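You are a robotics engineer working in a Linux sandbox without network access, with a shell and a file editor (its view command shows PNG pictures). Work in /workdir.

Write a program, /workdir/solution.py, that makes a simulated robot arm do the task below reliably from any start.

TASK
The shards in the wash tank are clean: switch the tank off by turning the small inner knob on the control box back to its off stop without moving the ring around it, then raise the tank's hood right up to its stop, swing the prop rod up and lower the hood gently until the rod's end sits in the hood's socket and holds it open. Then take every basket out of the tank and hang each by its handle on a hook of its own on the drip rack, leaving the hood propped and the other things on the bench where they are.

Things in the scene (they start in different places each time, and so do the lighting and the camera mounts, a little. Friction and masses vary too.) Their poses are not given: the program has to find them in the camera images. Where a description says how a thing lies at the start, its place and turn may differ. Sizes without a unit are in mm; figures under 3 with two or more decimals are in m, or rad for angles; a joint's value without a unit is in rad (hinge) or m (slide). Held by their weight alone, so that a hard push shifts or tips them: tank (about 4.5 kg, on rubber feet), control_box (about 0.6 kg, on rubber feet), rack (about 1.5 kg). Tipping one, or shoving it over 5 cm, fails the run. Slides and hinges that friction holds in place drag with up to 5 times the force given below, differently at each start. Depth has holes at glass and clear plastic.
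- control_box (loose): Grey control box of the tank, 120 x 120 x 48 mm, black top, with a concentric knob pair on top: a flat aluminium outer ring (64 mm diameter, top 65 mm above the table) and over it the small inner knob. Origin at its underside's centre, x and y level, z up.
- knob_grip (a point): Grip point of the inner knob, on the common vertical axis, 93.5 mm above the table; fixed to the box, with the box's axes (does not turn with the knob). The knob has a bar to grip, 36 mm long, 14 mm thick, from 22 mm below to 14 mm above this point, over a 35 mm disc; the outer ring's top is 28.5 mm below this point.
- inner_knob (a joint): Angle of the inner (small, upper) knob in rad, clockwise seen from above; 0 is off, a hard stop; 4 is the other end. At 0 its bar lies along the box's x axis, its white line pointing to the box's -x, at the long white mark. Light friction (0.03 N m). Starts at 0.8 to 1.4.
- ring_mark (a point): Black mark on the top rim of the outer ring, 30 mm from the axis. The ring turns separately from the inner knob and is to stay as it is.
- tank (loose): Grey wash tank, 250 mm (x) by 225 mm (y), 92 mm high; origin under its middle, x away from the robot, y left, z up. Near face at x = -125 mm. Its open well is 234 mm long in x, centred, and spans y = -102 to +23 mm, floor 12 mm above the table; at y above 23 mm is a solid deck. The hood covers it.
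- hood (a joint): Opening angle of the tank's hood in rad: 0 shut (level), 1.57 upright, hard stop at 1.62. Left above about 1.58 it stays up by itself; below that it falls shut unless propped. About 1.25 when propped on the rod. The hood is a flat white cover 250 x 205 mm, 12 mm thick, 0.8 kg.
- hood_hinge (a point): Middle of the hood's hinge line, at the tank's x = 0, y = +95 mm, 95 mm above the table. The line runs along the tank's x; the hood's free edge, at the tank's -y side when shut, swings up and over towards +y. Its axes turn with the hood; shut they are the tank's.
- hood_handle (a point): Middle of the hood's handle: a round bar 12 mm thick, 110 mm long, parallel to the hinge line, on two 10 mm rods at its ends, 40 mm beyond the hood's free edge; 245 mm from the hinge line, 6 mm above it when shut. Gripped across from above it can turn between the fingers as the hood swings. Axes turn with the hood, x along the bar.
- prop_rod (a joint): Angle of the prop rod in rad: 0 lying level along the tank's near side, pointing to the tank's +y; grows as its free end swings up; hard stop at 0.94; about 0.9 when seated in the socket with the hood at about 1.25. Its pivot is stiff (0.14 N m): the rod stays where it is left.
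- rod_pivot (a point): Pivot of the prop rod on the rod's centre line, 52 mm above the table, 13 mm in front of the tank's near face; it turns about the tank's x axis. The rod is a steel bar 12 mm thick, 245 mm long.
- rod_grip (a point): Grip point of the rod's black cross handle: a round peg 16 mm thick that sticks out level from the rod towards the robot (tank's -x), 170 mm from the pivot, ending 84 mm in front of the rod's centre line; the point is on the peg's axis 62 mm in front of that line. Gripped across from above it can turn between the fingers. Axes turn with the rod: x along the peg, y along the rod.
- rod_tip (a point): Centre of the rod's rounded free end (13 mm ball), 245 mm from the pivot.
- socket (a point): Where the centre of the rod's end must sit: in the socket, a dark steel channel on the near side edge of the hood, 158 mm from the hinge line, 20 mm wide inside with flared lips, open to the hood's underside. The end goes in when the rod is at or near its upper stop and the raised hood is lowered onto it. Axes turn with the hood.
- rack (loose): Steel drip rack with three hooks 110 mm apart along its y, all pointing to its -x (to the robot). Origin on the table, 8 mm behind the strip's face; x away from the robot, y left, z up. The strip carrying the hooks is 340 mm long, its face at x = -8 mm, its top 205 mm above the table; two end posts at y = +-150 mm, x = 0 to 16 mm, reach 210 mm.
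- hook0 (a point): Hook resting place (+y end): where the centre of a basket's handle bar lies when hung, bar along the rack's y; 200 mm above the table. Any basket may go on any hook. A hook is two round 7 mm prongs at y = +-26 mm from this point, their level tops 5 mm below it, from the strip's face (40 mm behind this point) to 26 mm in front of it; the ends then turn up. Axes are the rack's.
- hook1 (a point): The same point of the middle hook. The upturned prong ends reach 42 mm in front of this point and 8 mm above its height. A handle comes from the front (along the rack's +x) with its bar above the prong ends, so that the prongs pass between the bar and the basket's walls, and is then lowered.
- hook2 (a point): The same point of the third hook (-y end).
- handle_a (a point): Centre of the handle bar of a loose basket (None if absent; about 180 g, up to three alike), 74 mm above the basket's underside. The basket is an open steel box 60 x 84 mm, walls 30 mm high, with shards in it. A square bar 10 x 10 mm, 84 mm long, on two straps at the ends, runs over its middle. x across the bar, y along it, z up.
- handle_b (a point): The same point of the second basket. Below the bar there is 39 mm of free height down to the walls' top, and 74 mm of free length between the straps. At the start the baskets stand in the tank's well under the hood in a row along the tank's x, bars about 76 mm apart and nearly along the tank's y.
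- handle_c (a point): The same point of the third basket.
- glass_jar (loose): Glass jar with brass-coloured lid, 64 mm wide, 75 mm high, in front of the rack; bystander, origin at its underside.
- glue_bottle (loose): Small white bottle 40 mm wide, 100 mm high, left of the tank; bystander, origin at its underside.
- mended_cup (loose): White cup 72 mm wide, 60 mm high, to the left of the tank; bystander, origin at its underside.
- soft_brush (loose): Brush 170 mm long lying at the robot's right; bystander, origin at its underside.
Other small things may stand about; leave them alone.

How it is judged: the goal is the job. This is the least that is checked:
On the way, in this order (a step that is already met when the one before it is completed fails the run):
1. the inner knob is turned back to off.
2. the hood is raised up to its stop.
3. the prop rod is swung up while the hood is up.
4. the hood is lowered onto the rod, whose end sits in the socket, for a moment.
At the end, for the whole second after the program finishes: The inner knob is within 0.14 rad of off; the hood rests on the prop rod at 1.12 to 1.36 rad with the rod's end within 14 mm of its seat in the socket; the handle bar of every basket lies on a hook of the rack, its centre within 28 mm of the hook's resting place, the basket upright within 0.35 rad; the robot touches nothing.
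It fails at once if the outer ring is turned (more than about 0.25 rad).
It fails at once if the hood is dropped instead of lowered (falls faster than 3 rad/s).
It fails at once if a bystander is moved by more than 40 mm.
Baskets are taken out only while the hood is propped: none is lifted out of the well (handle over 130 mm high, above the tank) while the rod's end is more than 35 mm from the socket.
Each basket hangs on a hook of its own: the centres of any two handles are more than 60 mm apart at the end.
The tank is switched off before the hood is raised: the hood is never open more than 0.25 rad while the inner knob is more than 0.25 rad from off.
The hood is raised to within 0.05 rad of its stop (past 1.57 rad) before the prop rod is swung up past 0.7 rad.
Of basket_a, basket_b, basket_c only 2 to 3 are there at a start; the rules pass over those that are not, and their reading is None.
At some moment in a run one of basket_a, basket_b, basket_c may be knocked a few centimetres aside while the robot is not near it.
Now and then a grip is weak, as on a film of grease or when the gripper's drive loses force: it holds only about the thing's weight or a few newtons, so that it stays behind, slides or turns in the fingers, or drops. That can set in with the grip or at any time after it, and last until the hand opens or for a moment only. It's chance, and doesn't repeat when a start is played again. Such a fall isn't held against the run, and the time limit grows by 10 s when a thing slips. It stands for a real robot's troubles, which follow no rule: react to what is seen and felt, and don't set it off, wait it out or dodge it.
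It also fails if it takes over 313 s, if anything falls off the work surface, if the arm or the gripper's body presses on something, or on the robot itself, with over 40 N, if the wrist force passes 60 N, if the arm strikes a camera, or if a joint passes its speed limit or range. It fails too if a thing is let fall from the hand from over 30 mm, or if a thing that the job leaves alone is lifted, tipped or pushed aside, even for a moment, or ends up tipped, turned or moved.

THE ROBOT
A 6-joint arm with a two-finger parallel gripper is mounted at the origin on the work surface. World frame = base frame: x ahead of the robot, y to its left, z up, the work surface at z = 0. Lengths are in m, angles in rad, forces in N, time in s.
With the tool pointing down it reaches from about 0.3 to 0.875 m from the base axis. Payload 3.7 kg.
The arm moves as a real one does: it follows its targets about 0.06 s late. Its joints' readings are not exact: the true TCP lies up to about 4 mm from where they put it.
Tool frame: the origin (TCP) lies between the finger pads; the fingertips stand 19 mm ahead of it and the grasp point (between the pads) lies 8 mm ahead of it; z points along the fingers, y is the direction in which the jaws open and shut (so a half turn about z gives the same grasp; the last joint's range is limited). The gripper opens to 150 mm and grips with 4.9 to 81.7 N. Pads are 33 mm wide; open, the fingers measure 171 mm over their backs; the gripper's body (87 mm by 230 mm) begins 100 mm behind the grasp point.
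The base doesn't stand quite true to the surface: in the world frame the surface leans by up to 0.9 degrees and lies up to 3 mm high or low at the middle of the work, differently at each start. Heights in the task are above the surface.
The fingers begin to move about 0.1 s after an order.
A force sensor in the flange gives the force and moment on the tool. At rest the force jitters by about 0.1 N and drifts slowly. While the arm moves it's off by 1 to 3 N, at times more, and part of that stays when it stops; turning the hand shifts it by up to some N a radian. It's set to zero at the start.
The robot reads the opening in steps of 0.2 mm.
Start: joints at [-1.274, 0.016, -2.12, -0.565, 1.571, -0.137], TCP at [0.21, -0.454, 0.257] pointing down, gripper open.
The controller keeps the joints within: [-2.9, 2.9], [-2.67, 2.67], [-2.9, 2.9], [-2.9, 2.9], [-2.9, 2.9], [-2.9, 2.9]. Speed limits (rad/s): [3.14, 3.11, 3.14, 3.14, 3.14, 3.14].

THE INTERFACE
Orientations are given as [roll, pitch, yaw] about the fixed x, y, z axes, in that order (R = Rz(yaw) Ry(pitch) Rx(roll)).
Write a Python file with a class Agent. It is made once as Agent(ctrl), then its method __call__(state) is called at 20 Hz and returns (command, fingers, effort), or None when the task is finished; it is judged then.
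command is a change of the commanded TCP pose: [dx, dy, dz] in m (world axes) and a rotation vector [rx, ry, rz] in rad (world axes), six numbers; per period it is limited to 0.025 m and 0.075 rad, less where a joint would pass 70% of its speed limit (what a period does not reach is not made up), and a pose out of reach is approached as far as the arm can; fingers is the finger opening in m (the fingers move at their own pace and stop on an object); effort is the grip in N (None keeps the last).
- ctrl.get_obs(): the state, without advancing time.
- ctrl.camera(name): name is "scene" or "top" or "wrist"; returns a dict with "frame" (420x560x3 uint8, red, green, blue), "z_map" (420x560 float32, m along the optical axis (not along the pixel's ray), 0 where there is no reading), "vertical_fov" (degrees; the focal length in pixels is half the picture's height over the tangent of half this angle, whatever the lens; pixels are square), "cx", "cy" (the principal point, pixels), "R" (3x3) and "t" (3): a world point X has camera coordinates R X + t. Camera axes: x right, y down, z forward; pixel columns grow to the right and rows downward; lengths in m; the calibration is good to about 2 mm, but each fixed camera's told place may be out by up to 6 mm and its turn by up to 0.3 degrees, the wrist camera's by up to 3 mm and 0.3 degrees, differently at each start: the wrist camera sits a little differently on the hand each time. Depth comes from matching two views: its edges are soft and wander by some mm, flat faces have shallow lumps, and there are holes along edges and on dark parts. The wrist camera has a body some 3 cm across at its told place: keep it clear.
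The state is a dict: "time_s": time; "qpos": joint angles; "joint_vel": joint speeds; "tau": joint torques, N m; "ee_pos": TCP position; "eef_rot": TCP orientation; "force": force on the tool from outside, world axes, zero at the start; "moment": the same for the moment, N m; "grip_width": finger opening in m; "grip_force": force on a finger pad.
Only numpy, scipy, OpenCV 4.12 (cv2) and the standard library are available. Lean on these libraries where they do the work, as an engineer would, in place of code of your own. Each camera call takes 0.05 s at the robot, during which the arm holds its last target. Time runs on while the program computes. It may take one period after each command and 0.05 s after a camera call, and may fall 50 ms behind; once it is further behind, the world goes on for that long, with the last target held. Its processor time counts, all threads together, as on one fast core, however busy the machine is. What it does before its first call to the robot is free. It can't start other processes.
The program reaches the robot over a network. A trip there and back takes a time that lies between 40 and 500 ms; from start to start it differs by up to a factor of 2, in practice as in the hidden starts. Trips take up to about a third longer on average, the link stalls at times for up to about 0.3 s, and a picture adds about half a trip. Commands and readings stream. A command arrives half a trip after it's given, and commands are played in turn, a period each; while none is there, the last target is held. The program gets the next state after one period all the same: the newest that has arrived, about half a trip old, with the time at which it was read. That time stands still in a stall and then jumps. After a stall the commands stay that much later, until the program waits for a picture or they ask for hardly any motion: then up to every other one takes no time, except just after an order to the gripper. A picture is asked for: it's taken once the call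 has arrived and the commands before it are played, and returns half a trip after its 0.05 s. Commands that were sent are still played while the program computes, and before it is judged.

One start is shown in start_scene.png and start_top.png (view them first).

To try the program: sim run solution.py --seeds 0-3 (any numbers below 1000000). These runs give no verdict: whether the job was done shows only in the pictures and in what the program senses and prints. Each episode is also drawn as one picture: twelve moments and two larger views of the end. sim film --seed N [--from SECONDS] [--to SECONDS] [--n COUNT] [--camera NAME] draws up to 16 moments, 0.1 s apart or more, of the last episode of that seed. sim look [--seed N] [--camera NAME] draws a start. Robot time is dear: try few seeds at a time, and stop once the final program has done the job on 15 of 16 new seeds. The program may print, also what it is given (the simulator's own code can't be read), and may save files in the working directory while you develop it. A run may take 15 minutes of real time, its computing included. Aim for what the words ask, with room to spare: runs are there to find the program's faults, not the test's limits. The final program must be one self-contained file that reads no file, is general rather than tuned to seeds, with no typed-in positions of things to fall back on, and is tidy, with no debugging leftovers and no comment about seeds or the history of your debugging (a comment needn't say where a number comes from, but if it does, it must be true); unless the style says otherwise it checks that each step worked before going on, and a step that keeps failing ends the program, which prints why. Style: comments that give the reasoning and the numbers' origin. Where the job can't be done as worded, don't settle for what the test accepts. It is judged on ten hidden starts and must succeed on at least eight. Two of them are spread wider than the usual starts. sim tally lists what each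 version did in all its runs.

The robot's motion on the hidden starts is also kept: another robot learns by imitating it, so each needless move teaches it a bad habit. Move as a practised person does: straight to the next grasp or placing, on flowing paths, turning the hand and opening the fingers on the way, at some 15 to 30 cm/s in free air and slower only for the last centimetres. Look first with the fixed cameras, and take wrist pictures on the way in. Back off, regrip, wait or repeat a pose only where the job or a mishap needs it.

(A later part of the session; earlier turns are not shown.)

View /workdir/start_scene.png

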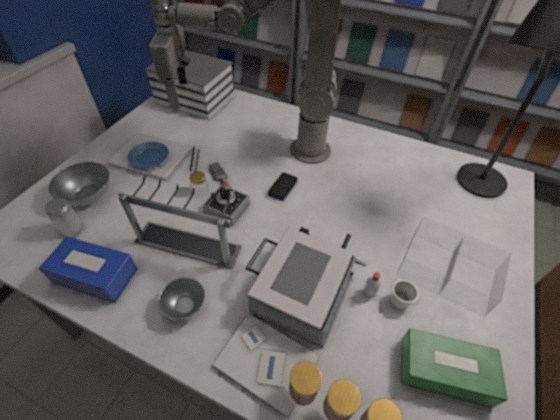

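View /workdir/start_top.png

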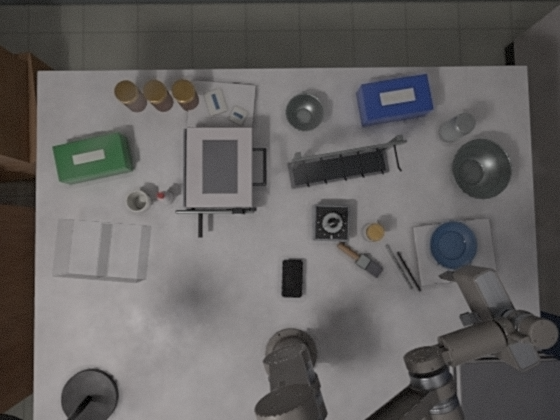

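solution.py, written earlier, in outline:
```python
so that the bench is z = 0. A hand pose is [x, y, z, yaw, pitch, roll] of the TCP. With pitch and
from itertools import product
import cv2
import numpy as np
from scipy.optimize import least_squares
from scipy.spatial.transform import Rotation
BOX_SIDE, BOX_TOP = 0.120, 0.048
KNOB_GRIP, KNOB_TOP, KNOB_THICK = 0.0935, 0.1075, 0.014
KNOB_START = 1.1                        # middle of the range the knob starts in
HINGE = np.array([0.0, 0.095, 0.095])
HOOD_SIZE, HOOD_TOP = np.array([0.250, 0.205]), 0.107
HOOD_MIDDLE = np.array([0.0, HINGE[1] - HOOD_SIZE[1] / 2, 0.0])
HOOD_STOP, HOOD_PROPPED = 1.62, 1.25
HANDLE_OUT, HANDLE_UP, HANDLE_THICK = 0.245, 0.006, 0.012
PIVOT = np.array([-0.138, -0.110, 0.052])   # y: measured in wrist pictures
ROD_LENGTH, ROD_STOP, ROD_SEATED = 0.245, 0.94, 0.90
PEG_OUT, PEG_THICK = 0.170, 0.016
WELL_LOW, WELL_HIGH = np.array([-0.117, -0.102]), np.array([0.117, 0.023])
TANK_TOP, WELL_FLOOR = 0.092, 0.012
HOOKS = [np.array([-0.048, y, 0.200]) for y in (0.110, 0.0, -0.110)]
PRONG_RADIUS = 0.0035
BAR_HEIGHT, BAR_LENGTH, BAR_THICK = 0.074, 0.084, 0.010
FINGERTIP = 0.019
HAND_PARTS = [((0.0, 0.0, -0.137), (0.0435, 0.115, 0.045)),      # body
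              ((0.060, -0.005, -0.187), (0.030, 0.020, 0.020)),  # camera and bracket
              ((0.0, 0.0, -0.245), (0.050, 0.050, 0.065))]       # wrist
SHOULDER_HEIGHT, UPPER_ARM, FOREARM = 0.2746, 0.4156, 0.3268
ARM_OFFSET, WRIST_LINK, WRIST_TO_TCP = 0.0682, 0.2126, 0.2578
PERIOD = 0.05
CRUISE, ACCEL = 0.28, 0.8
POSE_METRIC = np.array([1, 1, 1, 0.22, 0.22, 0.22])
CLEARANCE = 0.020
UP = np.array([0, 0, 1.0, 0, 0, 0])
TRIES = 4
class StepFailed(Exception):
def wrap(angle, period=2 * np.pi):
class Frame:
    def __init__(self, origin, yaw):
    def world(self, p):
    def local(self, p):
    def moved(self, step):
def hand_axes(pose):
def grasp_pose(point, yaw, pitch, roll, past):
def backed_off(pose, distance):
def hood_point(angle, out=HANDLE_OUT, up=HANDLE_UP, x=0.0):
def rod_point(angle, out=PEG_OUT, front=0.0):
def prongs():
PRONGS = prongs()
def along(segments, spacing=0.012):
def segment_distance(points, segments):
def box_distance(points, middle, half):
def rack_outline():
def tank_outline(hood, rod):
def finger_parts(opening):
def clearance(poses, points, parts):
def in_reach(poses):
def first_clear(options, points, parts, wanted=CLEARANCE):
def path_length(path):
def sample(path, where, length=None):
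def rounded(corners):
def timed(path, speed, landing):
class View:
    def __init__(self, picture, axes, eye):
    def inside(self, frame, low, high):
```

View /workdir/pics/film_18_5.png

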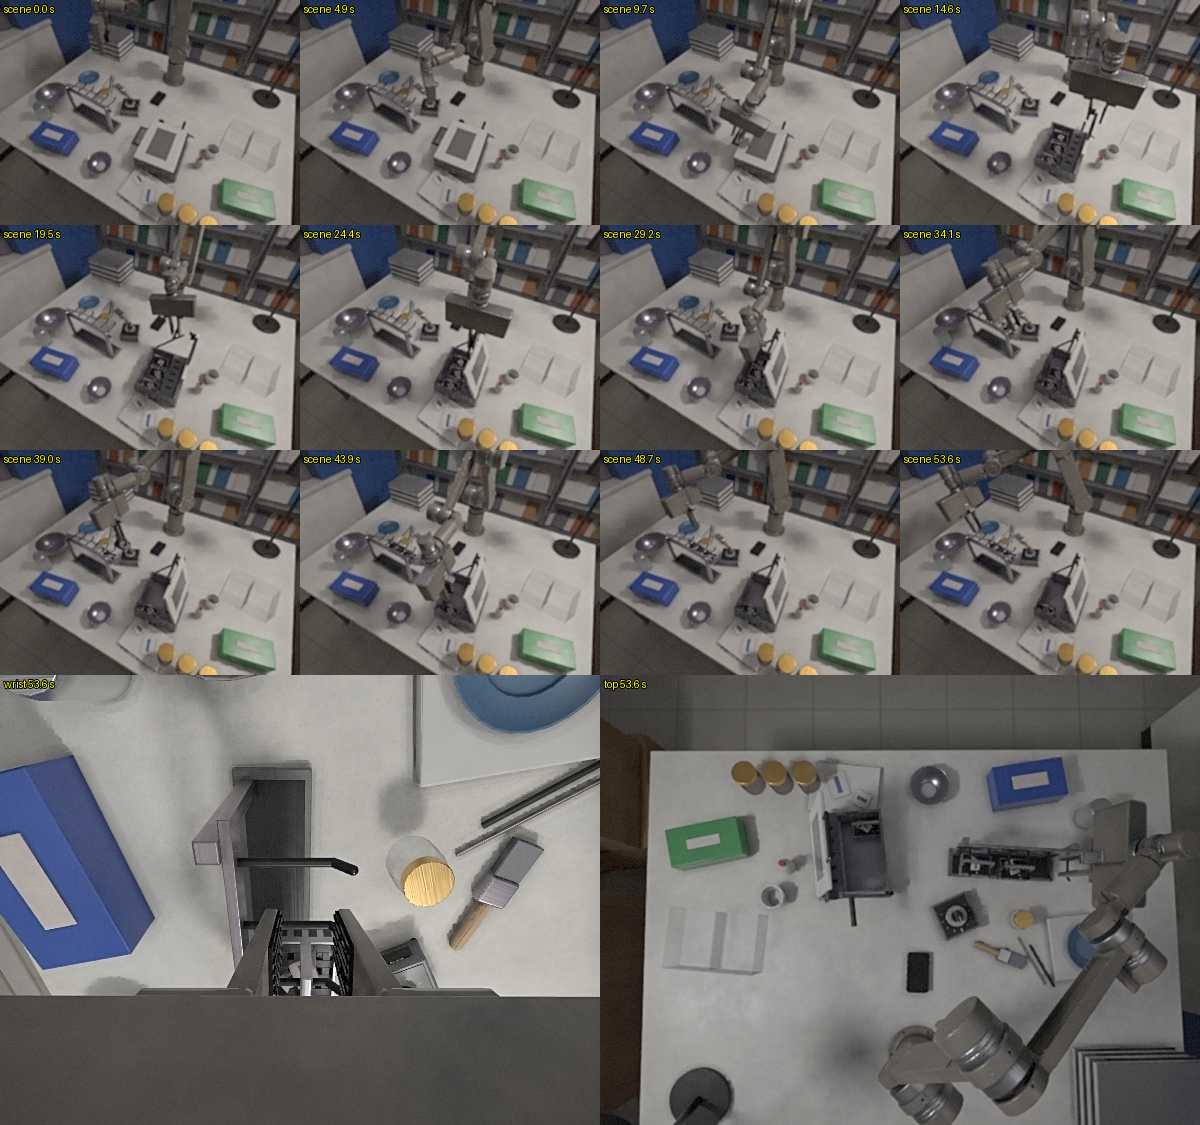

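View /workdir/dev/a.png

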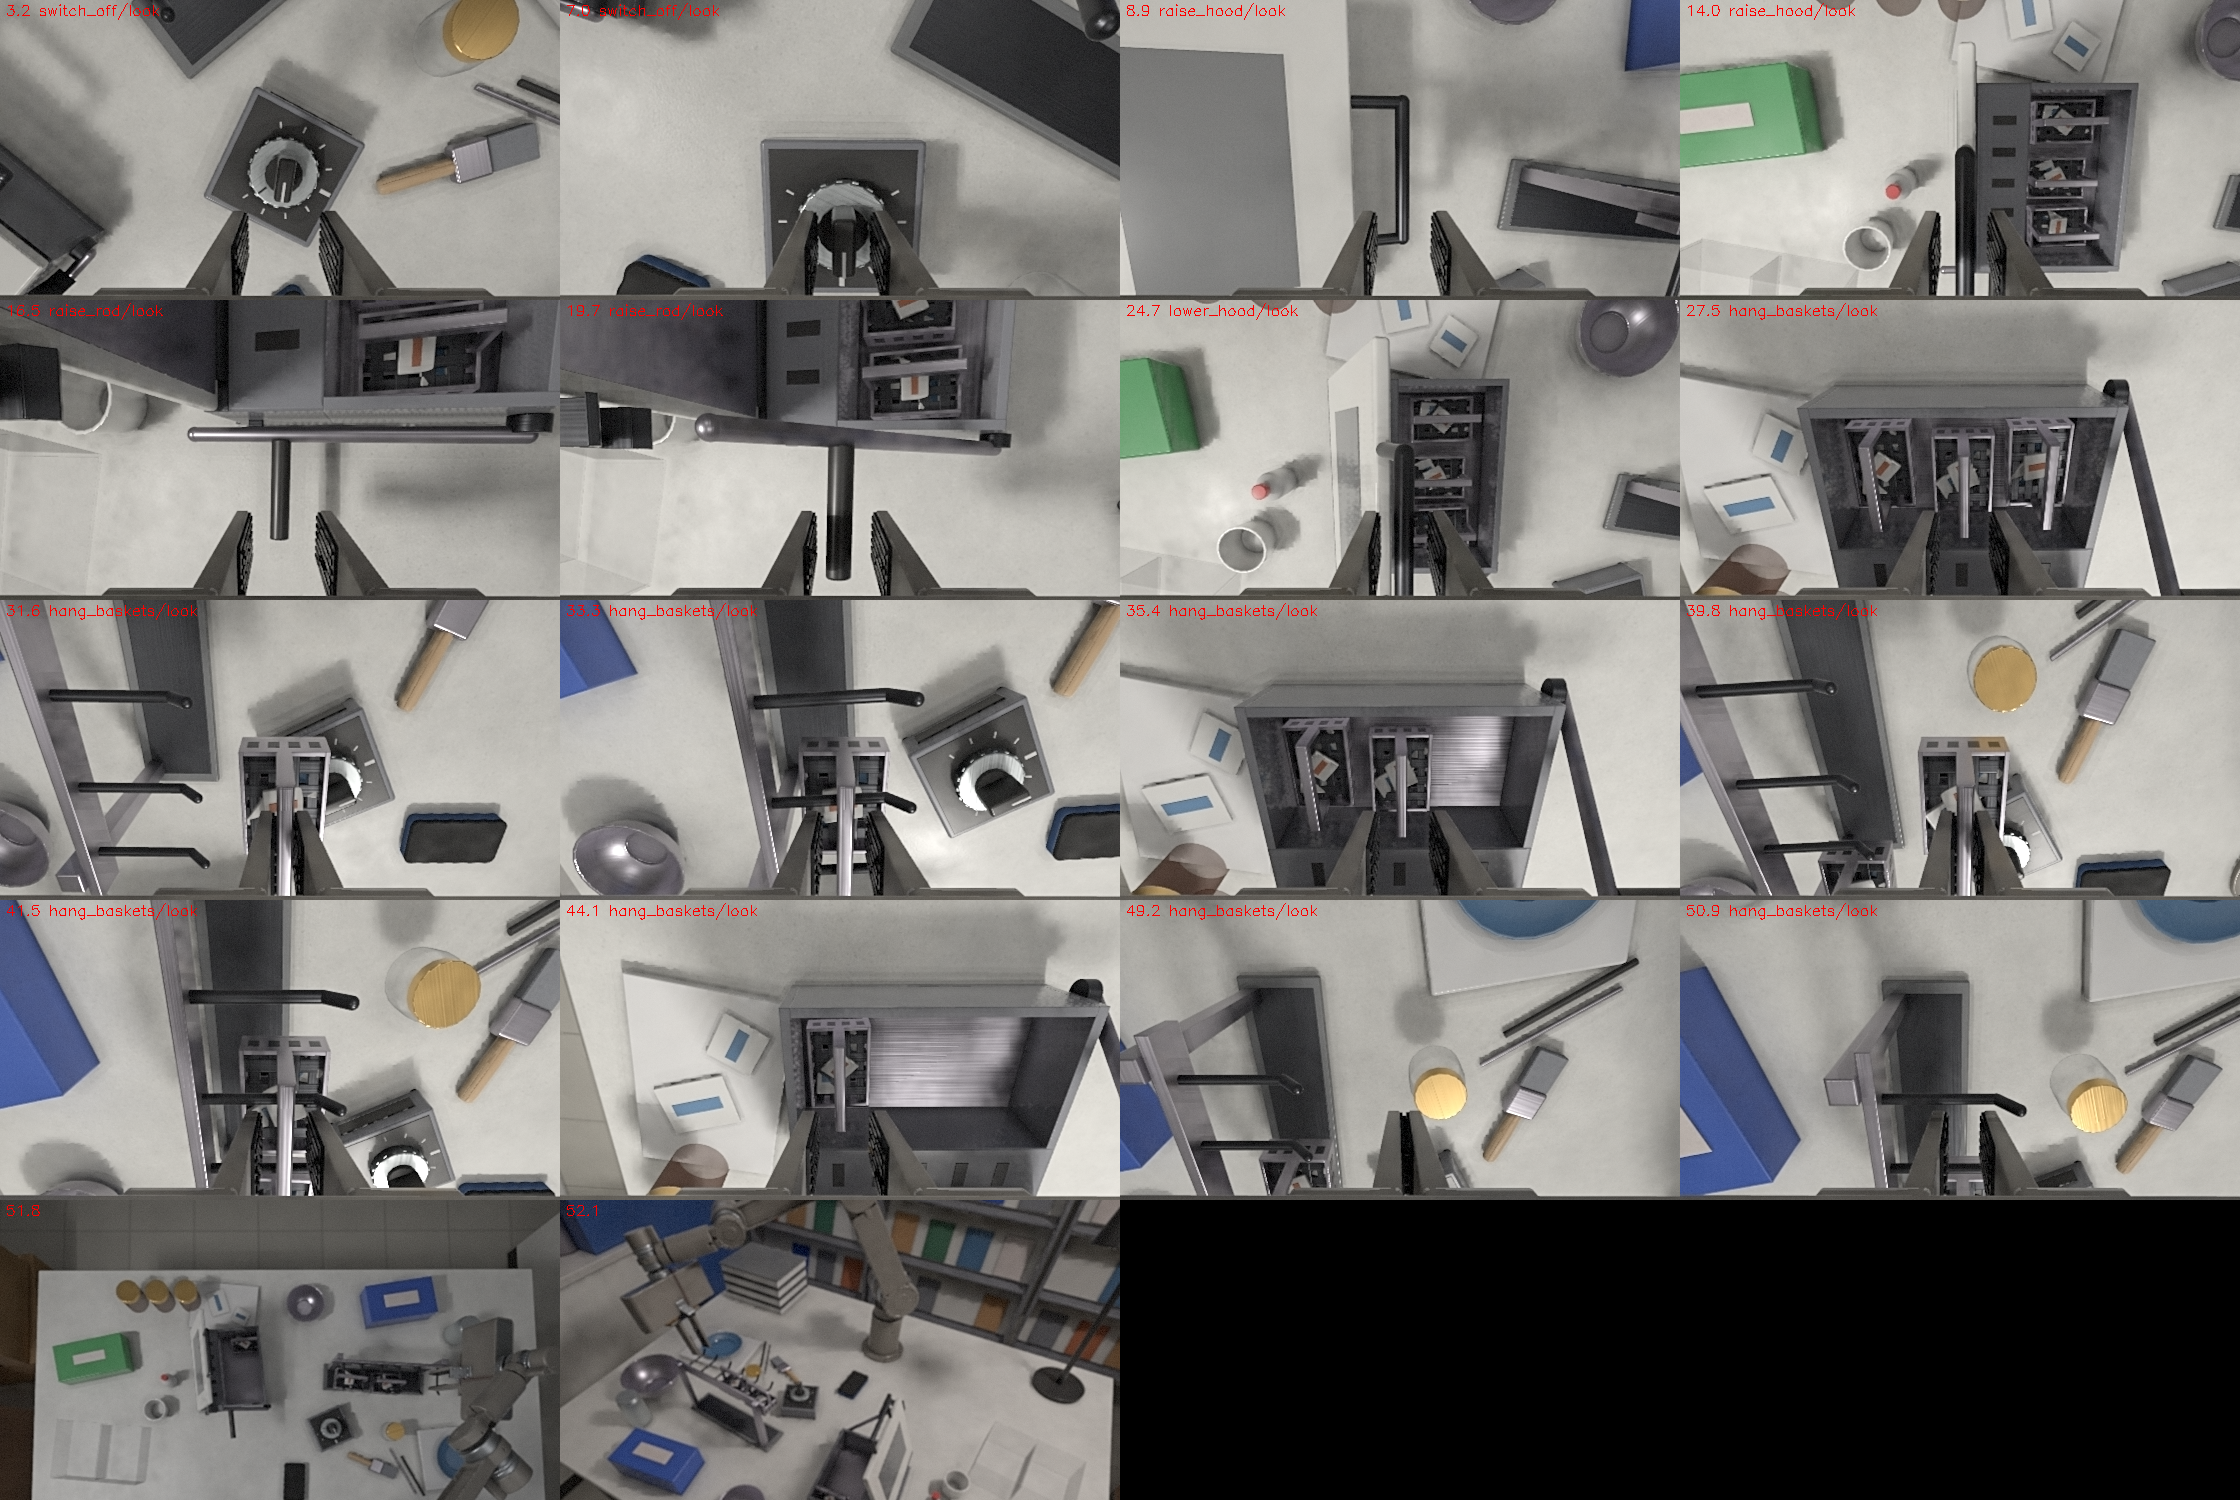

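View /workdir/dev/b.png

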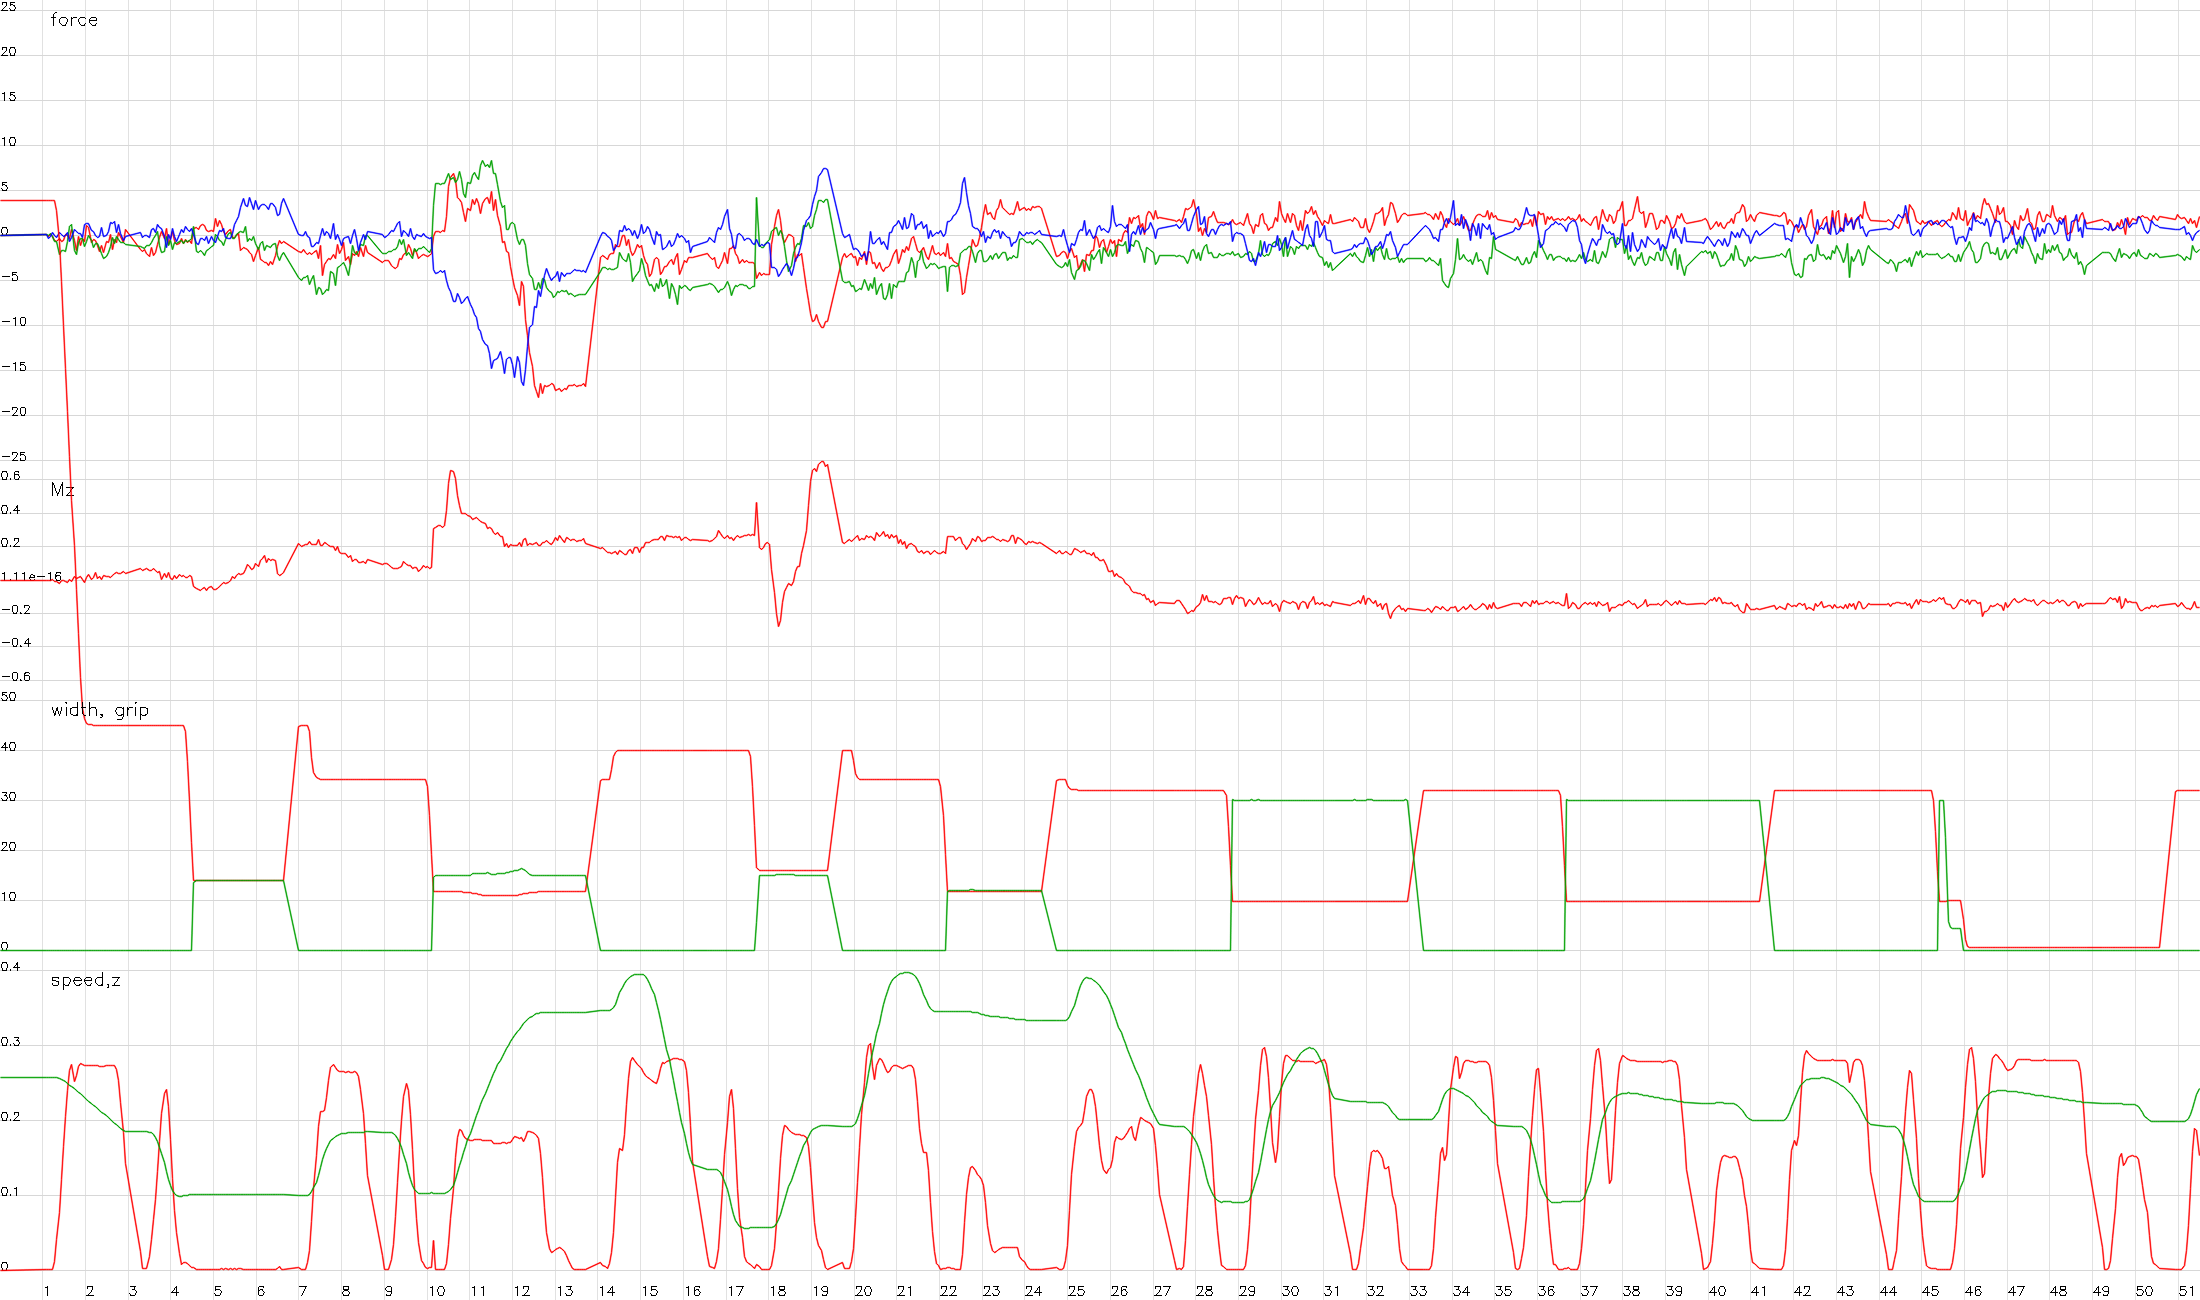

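```bash
cd /workdir; cat > dev/rp.py <<'E'
import sys,pickle,numpy as np,cv2
sys.path.insert(0,'/workdir')
import solution as S
np.set_printoptions(precision=4,suppress=True,linewidth=220)
def load(k):
    log,pics=pickle.load(open(f'/workdir/dev/r_{k}.pkl','rb'))
    class C:
        i=0
        def camera(s,n): s.i+=1; return pics[s.i-1]
        def get_obs(s): return pics[s.i-1]['st']
    c=C(); a=S.Agent(c); a.look_round()
    def view(i):
        c.i=i
        for n,f in pics[i]['frames'].items(): setattr(a,n,S.Frame(*f))
        return a.look()
    return log,pics,a,view
E
python3 - <<'E'
import sys; sys.path.insert(0,'/workdir/dev')
from rp import *
log,pics,a,view=load('c3ad'); view(7); T=a.tank
for i,(st,q,r,w) in enumerate(log):
    t=st['time_s']
    if (9.8<t<14.2 or 17.5<t<19.8 or 22<t<24.8) and i%2==0:
        p=T.local(a.felt_pose(st)[:3]); c=S.HINGE if 'hood' in w else S.PIVOT
        d=p-c; ang=np.arctan2(d[2],-d[1] if 'hood' in w else d[1]); qq=T.local(q[:3])-c
        print(round(t,2),w[:18],'ang %.3f'%ang,'cmd %.3f'%np.arctan2(qq[2],-qq[1] if 'hood' in w else qq[1]),'x %.1f r %.1f'%(d[0]*1000,np.hypot(*d[1:])*1000),((a.level@st['force'])@T.axes).round(1),st['grip_width'])
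for st,q,r,w in log:
    if 45.1<st['time_s']<46.3: print(st['time_s'],w,st['ee_pos'][2],st['grip_width'],st['grip_force'])
E
```

```text
9.86 raise_hood/grip ang 0.025 cmd 0.024 x -0.1 r 245.5 [-2.4 -1.3 -0.1] 0.034068999999999995
9.96 raise_hood/grip ang 0.026 cmd 0.024 x 0.3 r 245.6 [-2.4 -1.3 -0.1] 0.034068999999999995
10.06 raise_hood/grip ang 0.027 cmd 0.024 x 0.4 r 245.5 [-2.4 -1.8 -0.4] 0.026907999999999998
10.16 raise_hood/grip ang 0.026 cmd 0.024 x 0.3 r 243.7 [ 0.1  3.2 -3.9] 0.011718
10.26 raise_hood/follow ang 0.026 cmd 0.043 x 0.3 r 243.7 [ 0.9  5.6 -4.3] 0.011718
10.36 raise_hood/follow ang 0.026 cmd 0.092 x 0.3 r 243.6 [ 1.   5.6 -4.2] 0.011718
10.46 raise_hood/follow ang 0.028 cmd 0.162 x 0.3 r 243.7 [ 2.5  6.  -5.2] 0.011718
10.56 raise_hood/follow ang 0.049 cmd 0.235 x 0.1 r 243.7 [ 6.9  5.6 -6.4] 0.011718
10.66 raise_hood/follow ang 0.102 cmd 0.306 x 0.1 r 243.8 [ 6.6  5.3 -7.5] 0.011718
10.76 raise_hood/follow ang 0.177 cmd 0.378 x 0.0 r 243.9 [ 4.5  6.6 -7. ] 0.011718
10.86 raise_hood/follow ang 0.252 cmd 0.449 x -0.1 r 243.8 [ 2.9  4.3 -7.4] 0.011500999999999999
10.96 raise_hood/follow ang 0.323 cmd 0.521 x -0.2 r 243.8 [ 3.4  5.5 -6.9] 0.011500999999999999
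11.06 raise_hood/follow ang 0.394 cmd 0.592 x -0.4 r 243.6 [ 4.5  6.2 -8.2] 0.011283999999999999
11.16 raise_hood/follow ang 0.466 cmd 0.664 x -0.5 r 243.4 [ 4.5  6.1 -9.2] 0.011283999999999999
11.26 raise_hood/follow ang 0.537 cmd 0.735 x -0.7 r 243.1 [  3.    7.4 -10.8] 0.011066999999999999
11.36 raise_hood/follow ang 0.608 cmd 0.807 x -0.8 r 242.7 [  4.6   7.1 -12.2] 0.01085
11.46 raise_hood/follow ang 0.679 cmd 0.878 x -1.0 r 242.2 [  4.1   7.  -13.2] 0.01085
11.56 raise_hood/follow ang 0.750 cmd 0.950 x -1.3 r 241.9 [  3.3   6.5 -14.1] 0.01085
11.66 raise_hood/follow ang 0.820 cmd 1.022 x -1.6 r 241.8 [  2.6   5.2 -13.8] 0.01085
11.76 raise_hood/follow ang 0.890 cmd 1.093 x -1.9 r 241.8 [ -0.6   3.  -14. ] 0.01085
11.86 raise_hood/follow ang 0.960 cmd 1.165 x -2.0 r 241.8 [ -1.7   0.6 -13.8] 0.01085
11.96 raise_hood/follow ang 1.030 cmd 1.237 x -2.2 r 241.8 [ -3.4   1.4 -13.7] 0.01085
12.06 raise_hood/follow ang 1.103 cmd 1.310 x -2.2 r 242.0 [ -5.8   1.5 -15.9] 0.01085
12.16 raise_hood/follow ang 1.175 cmd 1.383 x -2.2 r 242.3 [ -7.9  -0.6 -14.2] 0.011066999999999999
12.26 raise_hood/follow ang 1.247 cmd 1.457 x -2.5 r 242.9 [ -5.7  -0.2 -16.7] 0.011283999999999999
12.36 raise_hood/follow ang 1.321 cmd 1.527 x -2.4 r 243.4 [-11.4  -2.3 -12.4] 0.011283999999999999
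12.46 raise_hood/follow ang 1.397 cmd 1.573 x -2.4 r 243.9 [-15.   -3.8  -9.9] 0.011500999999999999
12.56 raise_hood/follow ang 1.471 cmd 1.592 x -2.3 r 244.4 [-17.9  -4.6  -8. ] 0.011500999999999999
12.66 raise_hood/follow ang 1.538 cmd 1.605 x -2.2 r 244.9 [-16.9  -4.6  -6.8] 0.011718
12.76 raise_hood/follow ang 1.581 cmd 1.617 x -2.1 r 245.1 [-17.1  -3.6  -4.5] 0.011718
12.86 raise_hood/follow ang 1.597 cmd 1.629 x -2.0 r 245.2 [-17.2  -4.9  -4.6] 0.011718
12.96 raise_hood/follow ang 1.606 cmd 1.639 x -2.0 r 245.3 [-17.2  -5.6  -4.6] 0.011718
13.06 raise_hood/follow ang 1.618 cmd 1.644 x -2.0 r 245.3 [-17.6  -4.9  -4. ] 0.011718
13.16 raise_hood/hold ang 1.630 cmd 1.644 x -1.9 r 245.4 [-17.9  -4.8  -4.1] 0.011718
13.26 raise_hood/hold ang 1.639 cmd 1.644 x -1.9 r 245.4 [-17.6  -4.8  -4.2] 0.011718
13.36 raise_hood/hold ang 1.643 cmd 1.644 x -1.9 r 245.5 [-17.2  -5.2  -4.2] 0.011718
13.46 raise_hood/release ang 1.643 cmd 1.644 x -1.9 r 245.5 [-17.2  -5.5  -3.7] 0.011718
13.56 raise_hood/release ang 1.643 cmd 1.644 x -1.9 r 245.5 [-17.2  -5.2  -3.9] 0.011718
13.66 raise_hood/release ang 1.643 cmd 1.644 x -1.9 r 245.5 [-17.   -5.2  -3.9] 0.011718
14.07 raise_rod/follow ang 0.916 cmd 0.919 x 138.8 r 366.1 [-2.8 -3.9 -0.1] 0.033852
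14.17 raise_rod/follow ang 0.915 cmd 0.937 x 138.9 r 365.6 [-2.8 -3.4  0.2] 0.034068999999999995
17.57 raise_rod/grip ang 0.006 cmd 0.000 x -64.0 r 169.6 [-3.6 -5.7 -0.4] 0.038626
17.68 raise_rod/grip ang 0.008 cmd 0.000 x -63.8 r 169.6 [-3.6 -5.4 -1. ] 0.024954999999999998
17.77 raise_rod/grip ang 0.009 cmd 0.000 x -63.8 r 170.2 [-4.3 -0.9 -1.2] 0.015841
17.88 raise_rod/follow ang 0.009 cmd 0.027 x -63.8 r 170.2 [-4.4 -1.  -1.1] 0.015841
17.98 raise_rod/follow ang 0.009 cmd 0.097 x -63.9 r 170.2 [-4.4 -0.4 -0.8] 0.015841
18.07 raise_rod/follow ang 0.010 cmd 0.199 x -64.0 r 170.2 [-1.1  0.4 -3.6] 0.015841
18.18 raise_rod/follow ang 0.037 cmd 0.304 x -64.1 r 170.1 [ 2.2  0.6 -3.8] 0.015841
18.27 raise_rod/follow ang 0.112 cmd 0.410 x -64.2 r 170.0 [ 1.7  0.4 -4.3] 0.015841
18.38 raise_rod/follow ang 0.222 cmd 0.516 x -64.1 r 170.0 [-1.  -1.2 -3.4] 0.015841
18.48 raise_rod/follow ang 0.333 cmd 0.622 x -64.1 r 170.2 [-0.3 -4.1 -3.4] 0.015841
18.57 raise_rod/follow ang 0.440 cmd 0.728 x -64.1 r 170.4 [-0.5 -2.  -3.6] 0.015841
18.68 raise_rod/follow ang 0.546 cmd 0.822 x -64.1 r 170.8 [-2.2 -0.7 -2.5] 0.015841
18.77 raise_rod/follow ang 0.651 cmd 0.876 x -64.0 r 171.4 [-2.1 -0.2 -0.8] 0.015841
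18.88 raise_rod/follow ang 0.754 cmd 0.906 x -64.0 r 172.0 [-5.9  1.5  1.6] 0.015841
18.98 raise_rod/follow ang 0.842 cmd 0.923 x -63.8 r 172.7 [-8.6  1.5  2.2] 0.015841
19.07 raise_rod/follow ang 0.889 cmd 0.925 x -63.8 r 173.0 [-9.2  3.   4.2] 0.015841
19.18 raise_rod/release/ ang 0.911 cmd 0.925 x -63.8 r 173.1 [-9.3  4.7  6.4] 0.015841
19.27 raise_rod/release/ ang 0.923 cmd 0.925 x -63.7 r 173.2 [-10.    4.5   7.4] 0.015841
19.38 lower_hood/follow ang 0.758 cmd 0.744 x -201.8 r 138.4 [-9.3  4.8  7.2] 0.015841
19.78 lower_hood/follow ang 0.734 cmd 0.783 x -201.8 r 139.8 [-2.5 -5.1 -0.2] 0.039928
22.08 lower_hood/grip ang 1.639 cmd 1.644 x 0.2 r 246.3 [-2.3 -3.3 -0.1] 0.026907999999999998
22.18 lower_hood/grip ang 1.640 cmd 1.644 x 0.2 r 246.3 [-1.5 -6.2  1.6] 0.011718
22.28 lower_hood/follow ang 1.641 cmd 1.626 x 0.2 r 246.3 [-2.8 -3.1  1.8] 0.011718
22.38 lower_hood/follow ang 1.642 cmd 1.583 x 0.2 r 246.3 [-3.3 -3.3  2.3] 0.011718
22.48 lower_hood/follow ang 1.642 cmd 1.534 x 0.2 r 246.3 [-4.6 -1.6  3.6] 0.011718
22.58 lower_hood/follow ang 1.625 cmd 1.485 x 0.3 r 246.2 [-6.4 -1.   6.4] 0.011718
22.68 lower_hood/follow ang 1.579 cmd 1.437 x 0.3 r 245.9 [-3.5 -1.   3.3] 0.011718
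22.78 lower_hood/follow ang 1.524 cmd 1.393 x 0.3 r 245.5 [-0.7 -1.8  1. ] 0.011718
22.88 lower_hood/follow ang 1.471 cmd 1.370 x 0.4 r 245.6 [-1.3 -1.9  0.7] 0.011718
22.98 lower_hood/follow ang 1.421 cmd 1.357 x 0.4 r 245.8 [ 0.7 -1.8 -0.2] 0.011718
23.08 lower_hood/follow ang 1.380 cmd 1.345 x 0.4 r 246.0 [ 3.2 -3.2 -0.8] 0.011718
23.18 lower_hood/follow ang 1.360 cmd 1.333 x 0.5 r 246.0 [ 2.3 -2.5 -0.3] 0.011718
23.28 lower_hood/follow ang 1.350 cmd 1.321 x 0.5 r 246.0 [ 1.5 -2.3  0.6] 0.011718
23.38 lower_hood/follow ang 1.340 cmd 1.308 x 0.5 r 246.0 [ 2.8 -2.8  0.6] 0.011718
23.48 lower_hood/follow ang 1.328 cmd 1.296 x 0.4 r 246.0 [ 2.9 -2.2  0.5] 0.011718
23.58 lower_hood/follow ang 1.316 cmd 1.285 x 0.4 r 246.0 [ 2.2 -3.  -0.2] 0.011718
23.68 lower_hood/follow ang 1.304 cmd 1.277 x 0.4 r 246.0 [ 2.1 -2.8 -1.2] 0.011718
23.78 lower_hood/follow ang 1.291 cmd 1.274 x 0.4 r 246.0 [ 2.7 -2.8 -0.8] 0.011718
23.88 lower_hood/hold ang 1.282 cmd 1.274 x 0.4 r 246.0 [ 2.7 -0.7  0.4] 0.011718
23.98 lower_hood/hold ang 1.277 cmd 1.274 x 0.4 r 246.1 [ 3.  -0.8 -0. ] 0.011718
24.08 lower_hood/hold ang 1.275 cmd 1.274 x 0.4 r 246.1 [ 2.8 -1.   0.2] 0.011718
24.18 lower_hood/release ang 1.275 cmd 1.274 x 0.4 r 246.1 [ 3.1 -1.3  0.3] 0.011718
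24.28 lower_hood/release ang 1.275 cmd 1.274 x 0.4 r 246.1 [ 3.1 -0.8  0.3] 0.011718
24.38 hang_baskets/follo ang 1.124 cmd 1.125 x 138.4 r 308.6 [ 2.8 -1.   0.1] 0.011718
45.1167 hang_baskets/grip 0.0911367111719419 0.031899 0.0
45.1667 hang_baskets/grip 0.09125690749349054 0.031899 0.0
45.2167 hang_baskets/grip 0.09128709637870322 0.031899 0.0
45.2667 hang_baskets/grip 0.09128283706953659 0.029945999999999997 0.0
45.3167 hang_baskets/grip 0.0912952022110631 0.023653 0.0
45.3667 hang_baskets/grip 0.0912675298850819 0.015623999999999999 0.0
45.4167 hang_baskets/grip 0.09128845997429443 0.009765 29.976548552513123
45.4667 hang_baskets/follow 0.091263687665792 0.009765 29.975704550743103
45.5167 hang_baskets/follow 0.09127404305207931 0.009765 29.975579380989075
45.5667 hang_baskets/follow 0.09124590298279545 0.009765 22.495518028736115
45.6167 hang_baskets/follow 0.0912831743343265 0.009982 5.685061365365982
45.6667 hang_baskets/follow 0.09126889159780242 0.009982 4.485975578427315
45.7167 hang_baskets/follow 0.091764808493719 0.009982 4.365716502070427
45.7667 hang_baskets/follow 0.09304223611571462 0.009982 4.353377893567085
45.8167 hang_baskets/follow 0.09601383001529346 0.009982 4.3517133593559265
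45.8667 hang_baskets/follow 0.10151025784682127 0.009982 4.350790455937386
45.9167 hang_baskets/follow 0.10959057165433307 0.009982 4.341593831777573
45.9667 hang_baskets/follow 0.11977878875804972 0.006076 0.0
46.0167 hang_baskets/follow 0.13193069994942247 0.00217 0.0
46.0667 hang_baskets/follow 0.1456560104917657 0.000651 0.0
46.1167 hang_baskets/follow 0.16032535848662055 0.000434 0.0
46.1667 hang_baskets/follow 0.17515413350705852 0.000434 0.0
46.2167 hang_baskets/follow 0.1892223754936569 0.000434 0.0
46.2667 hang_baskets/follow 0.20176470175454977 0.000434 0.0
```

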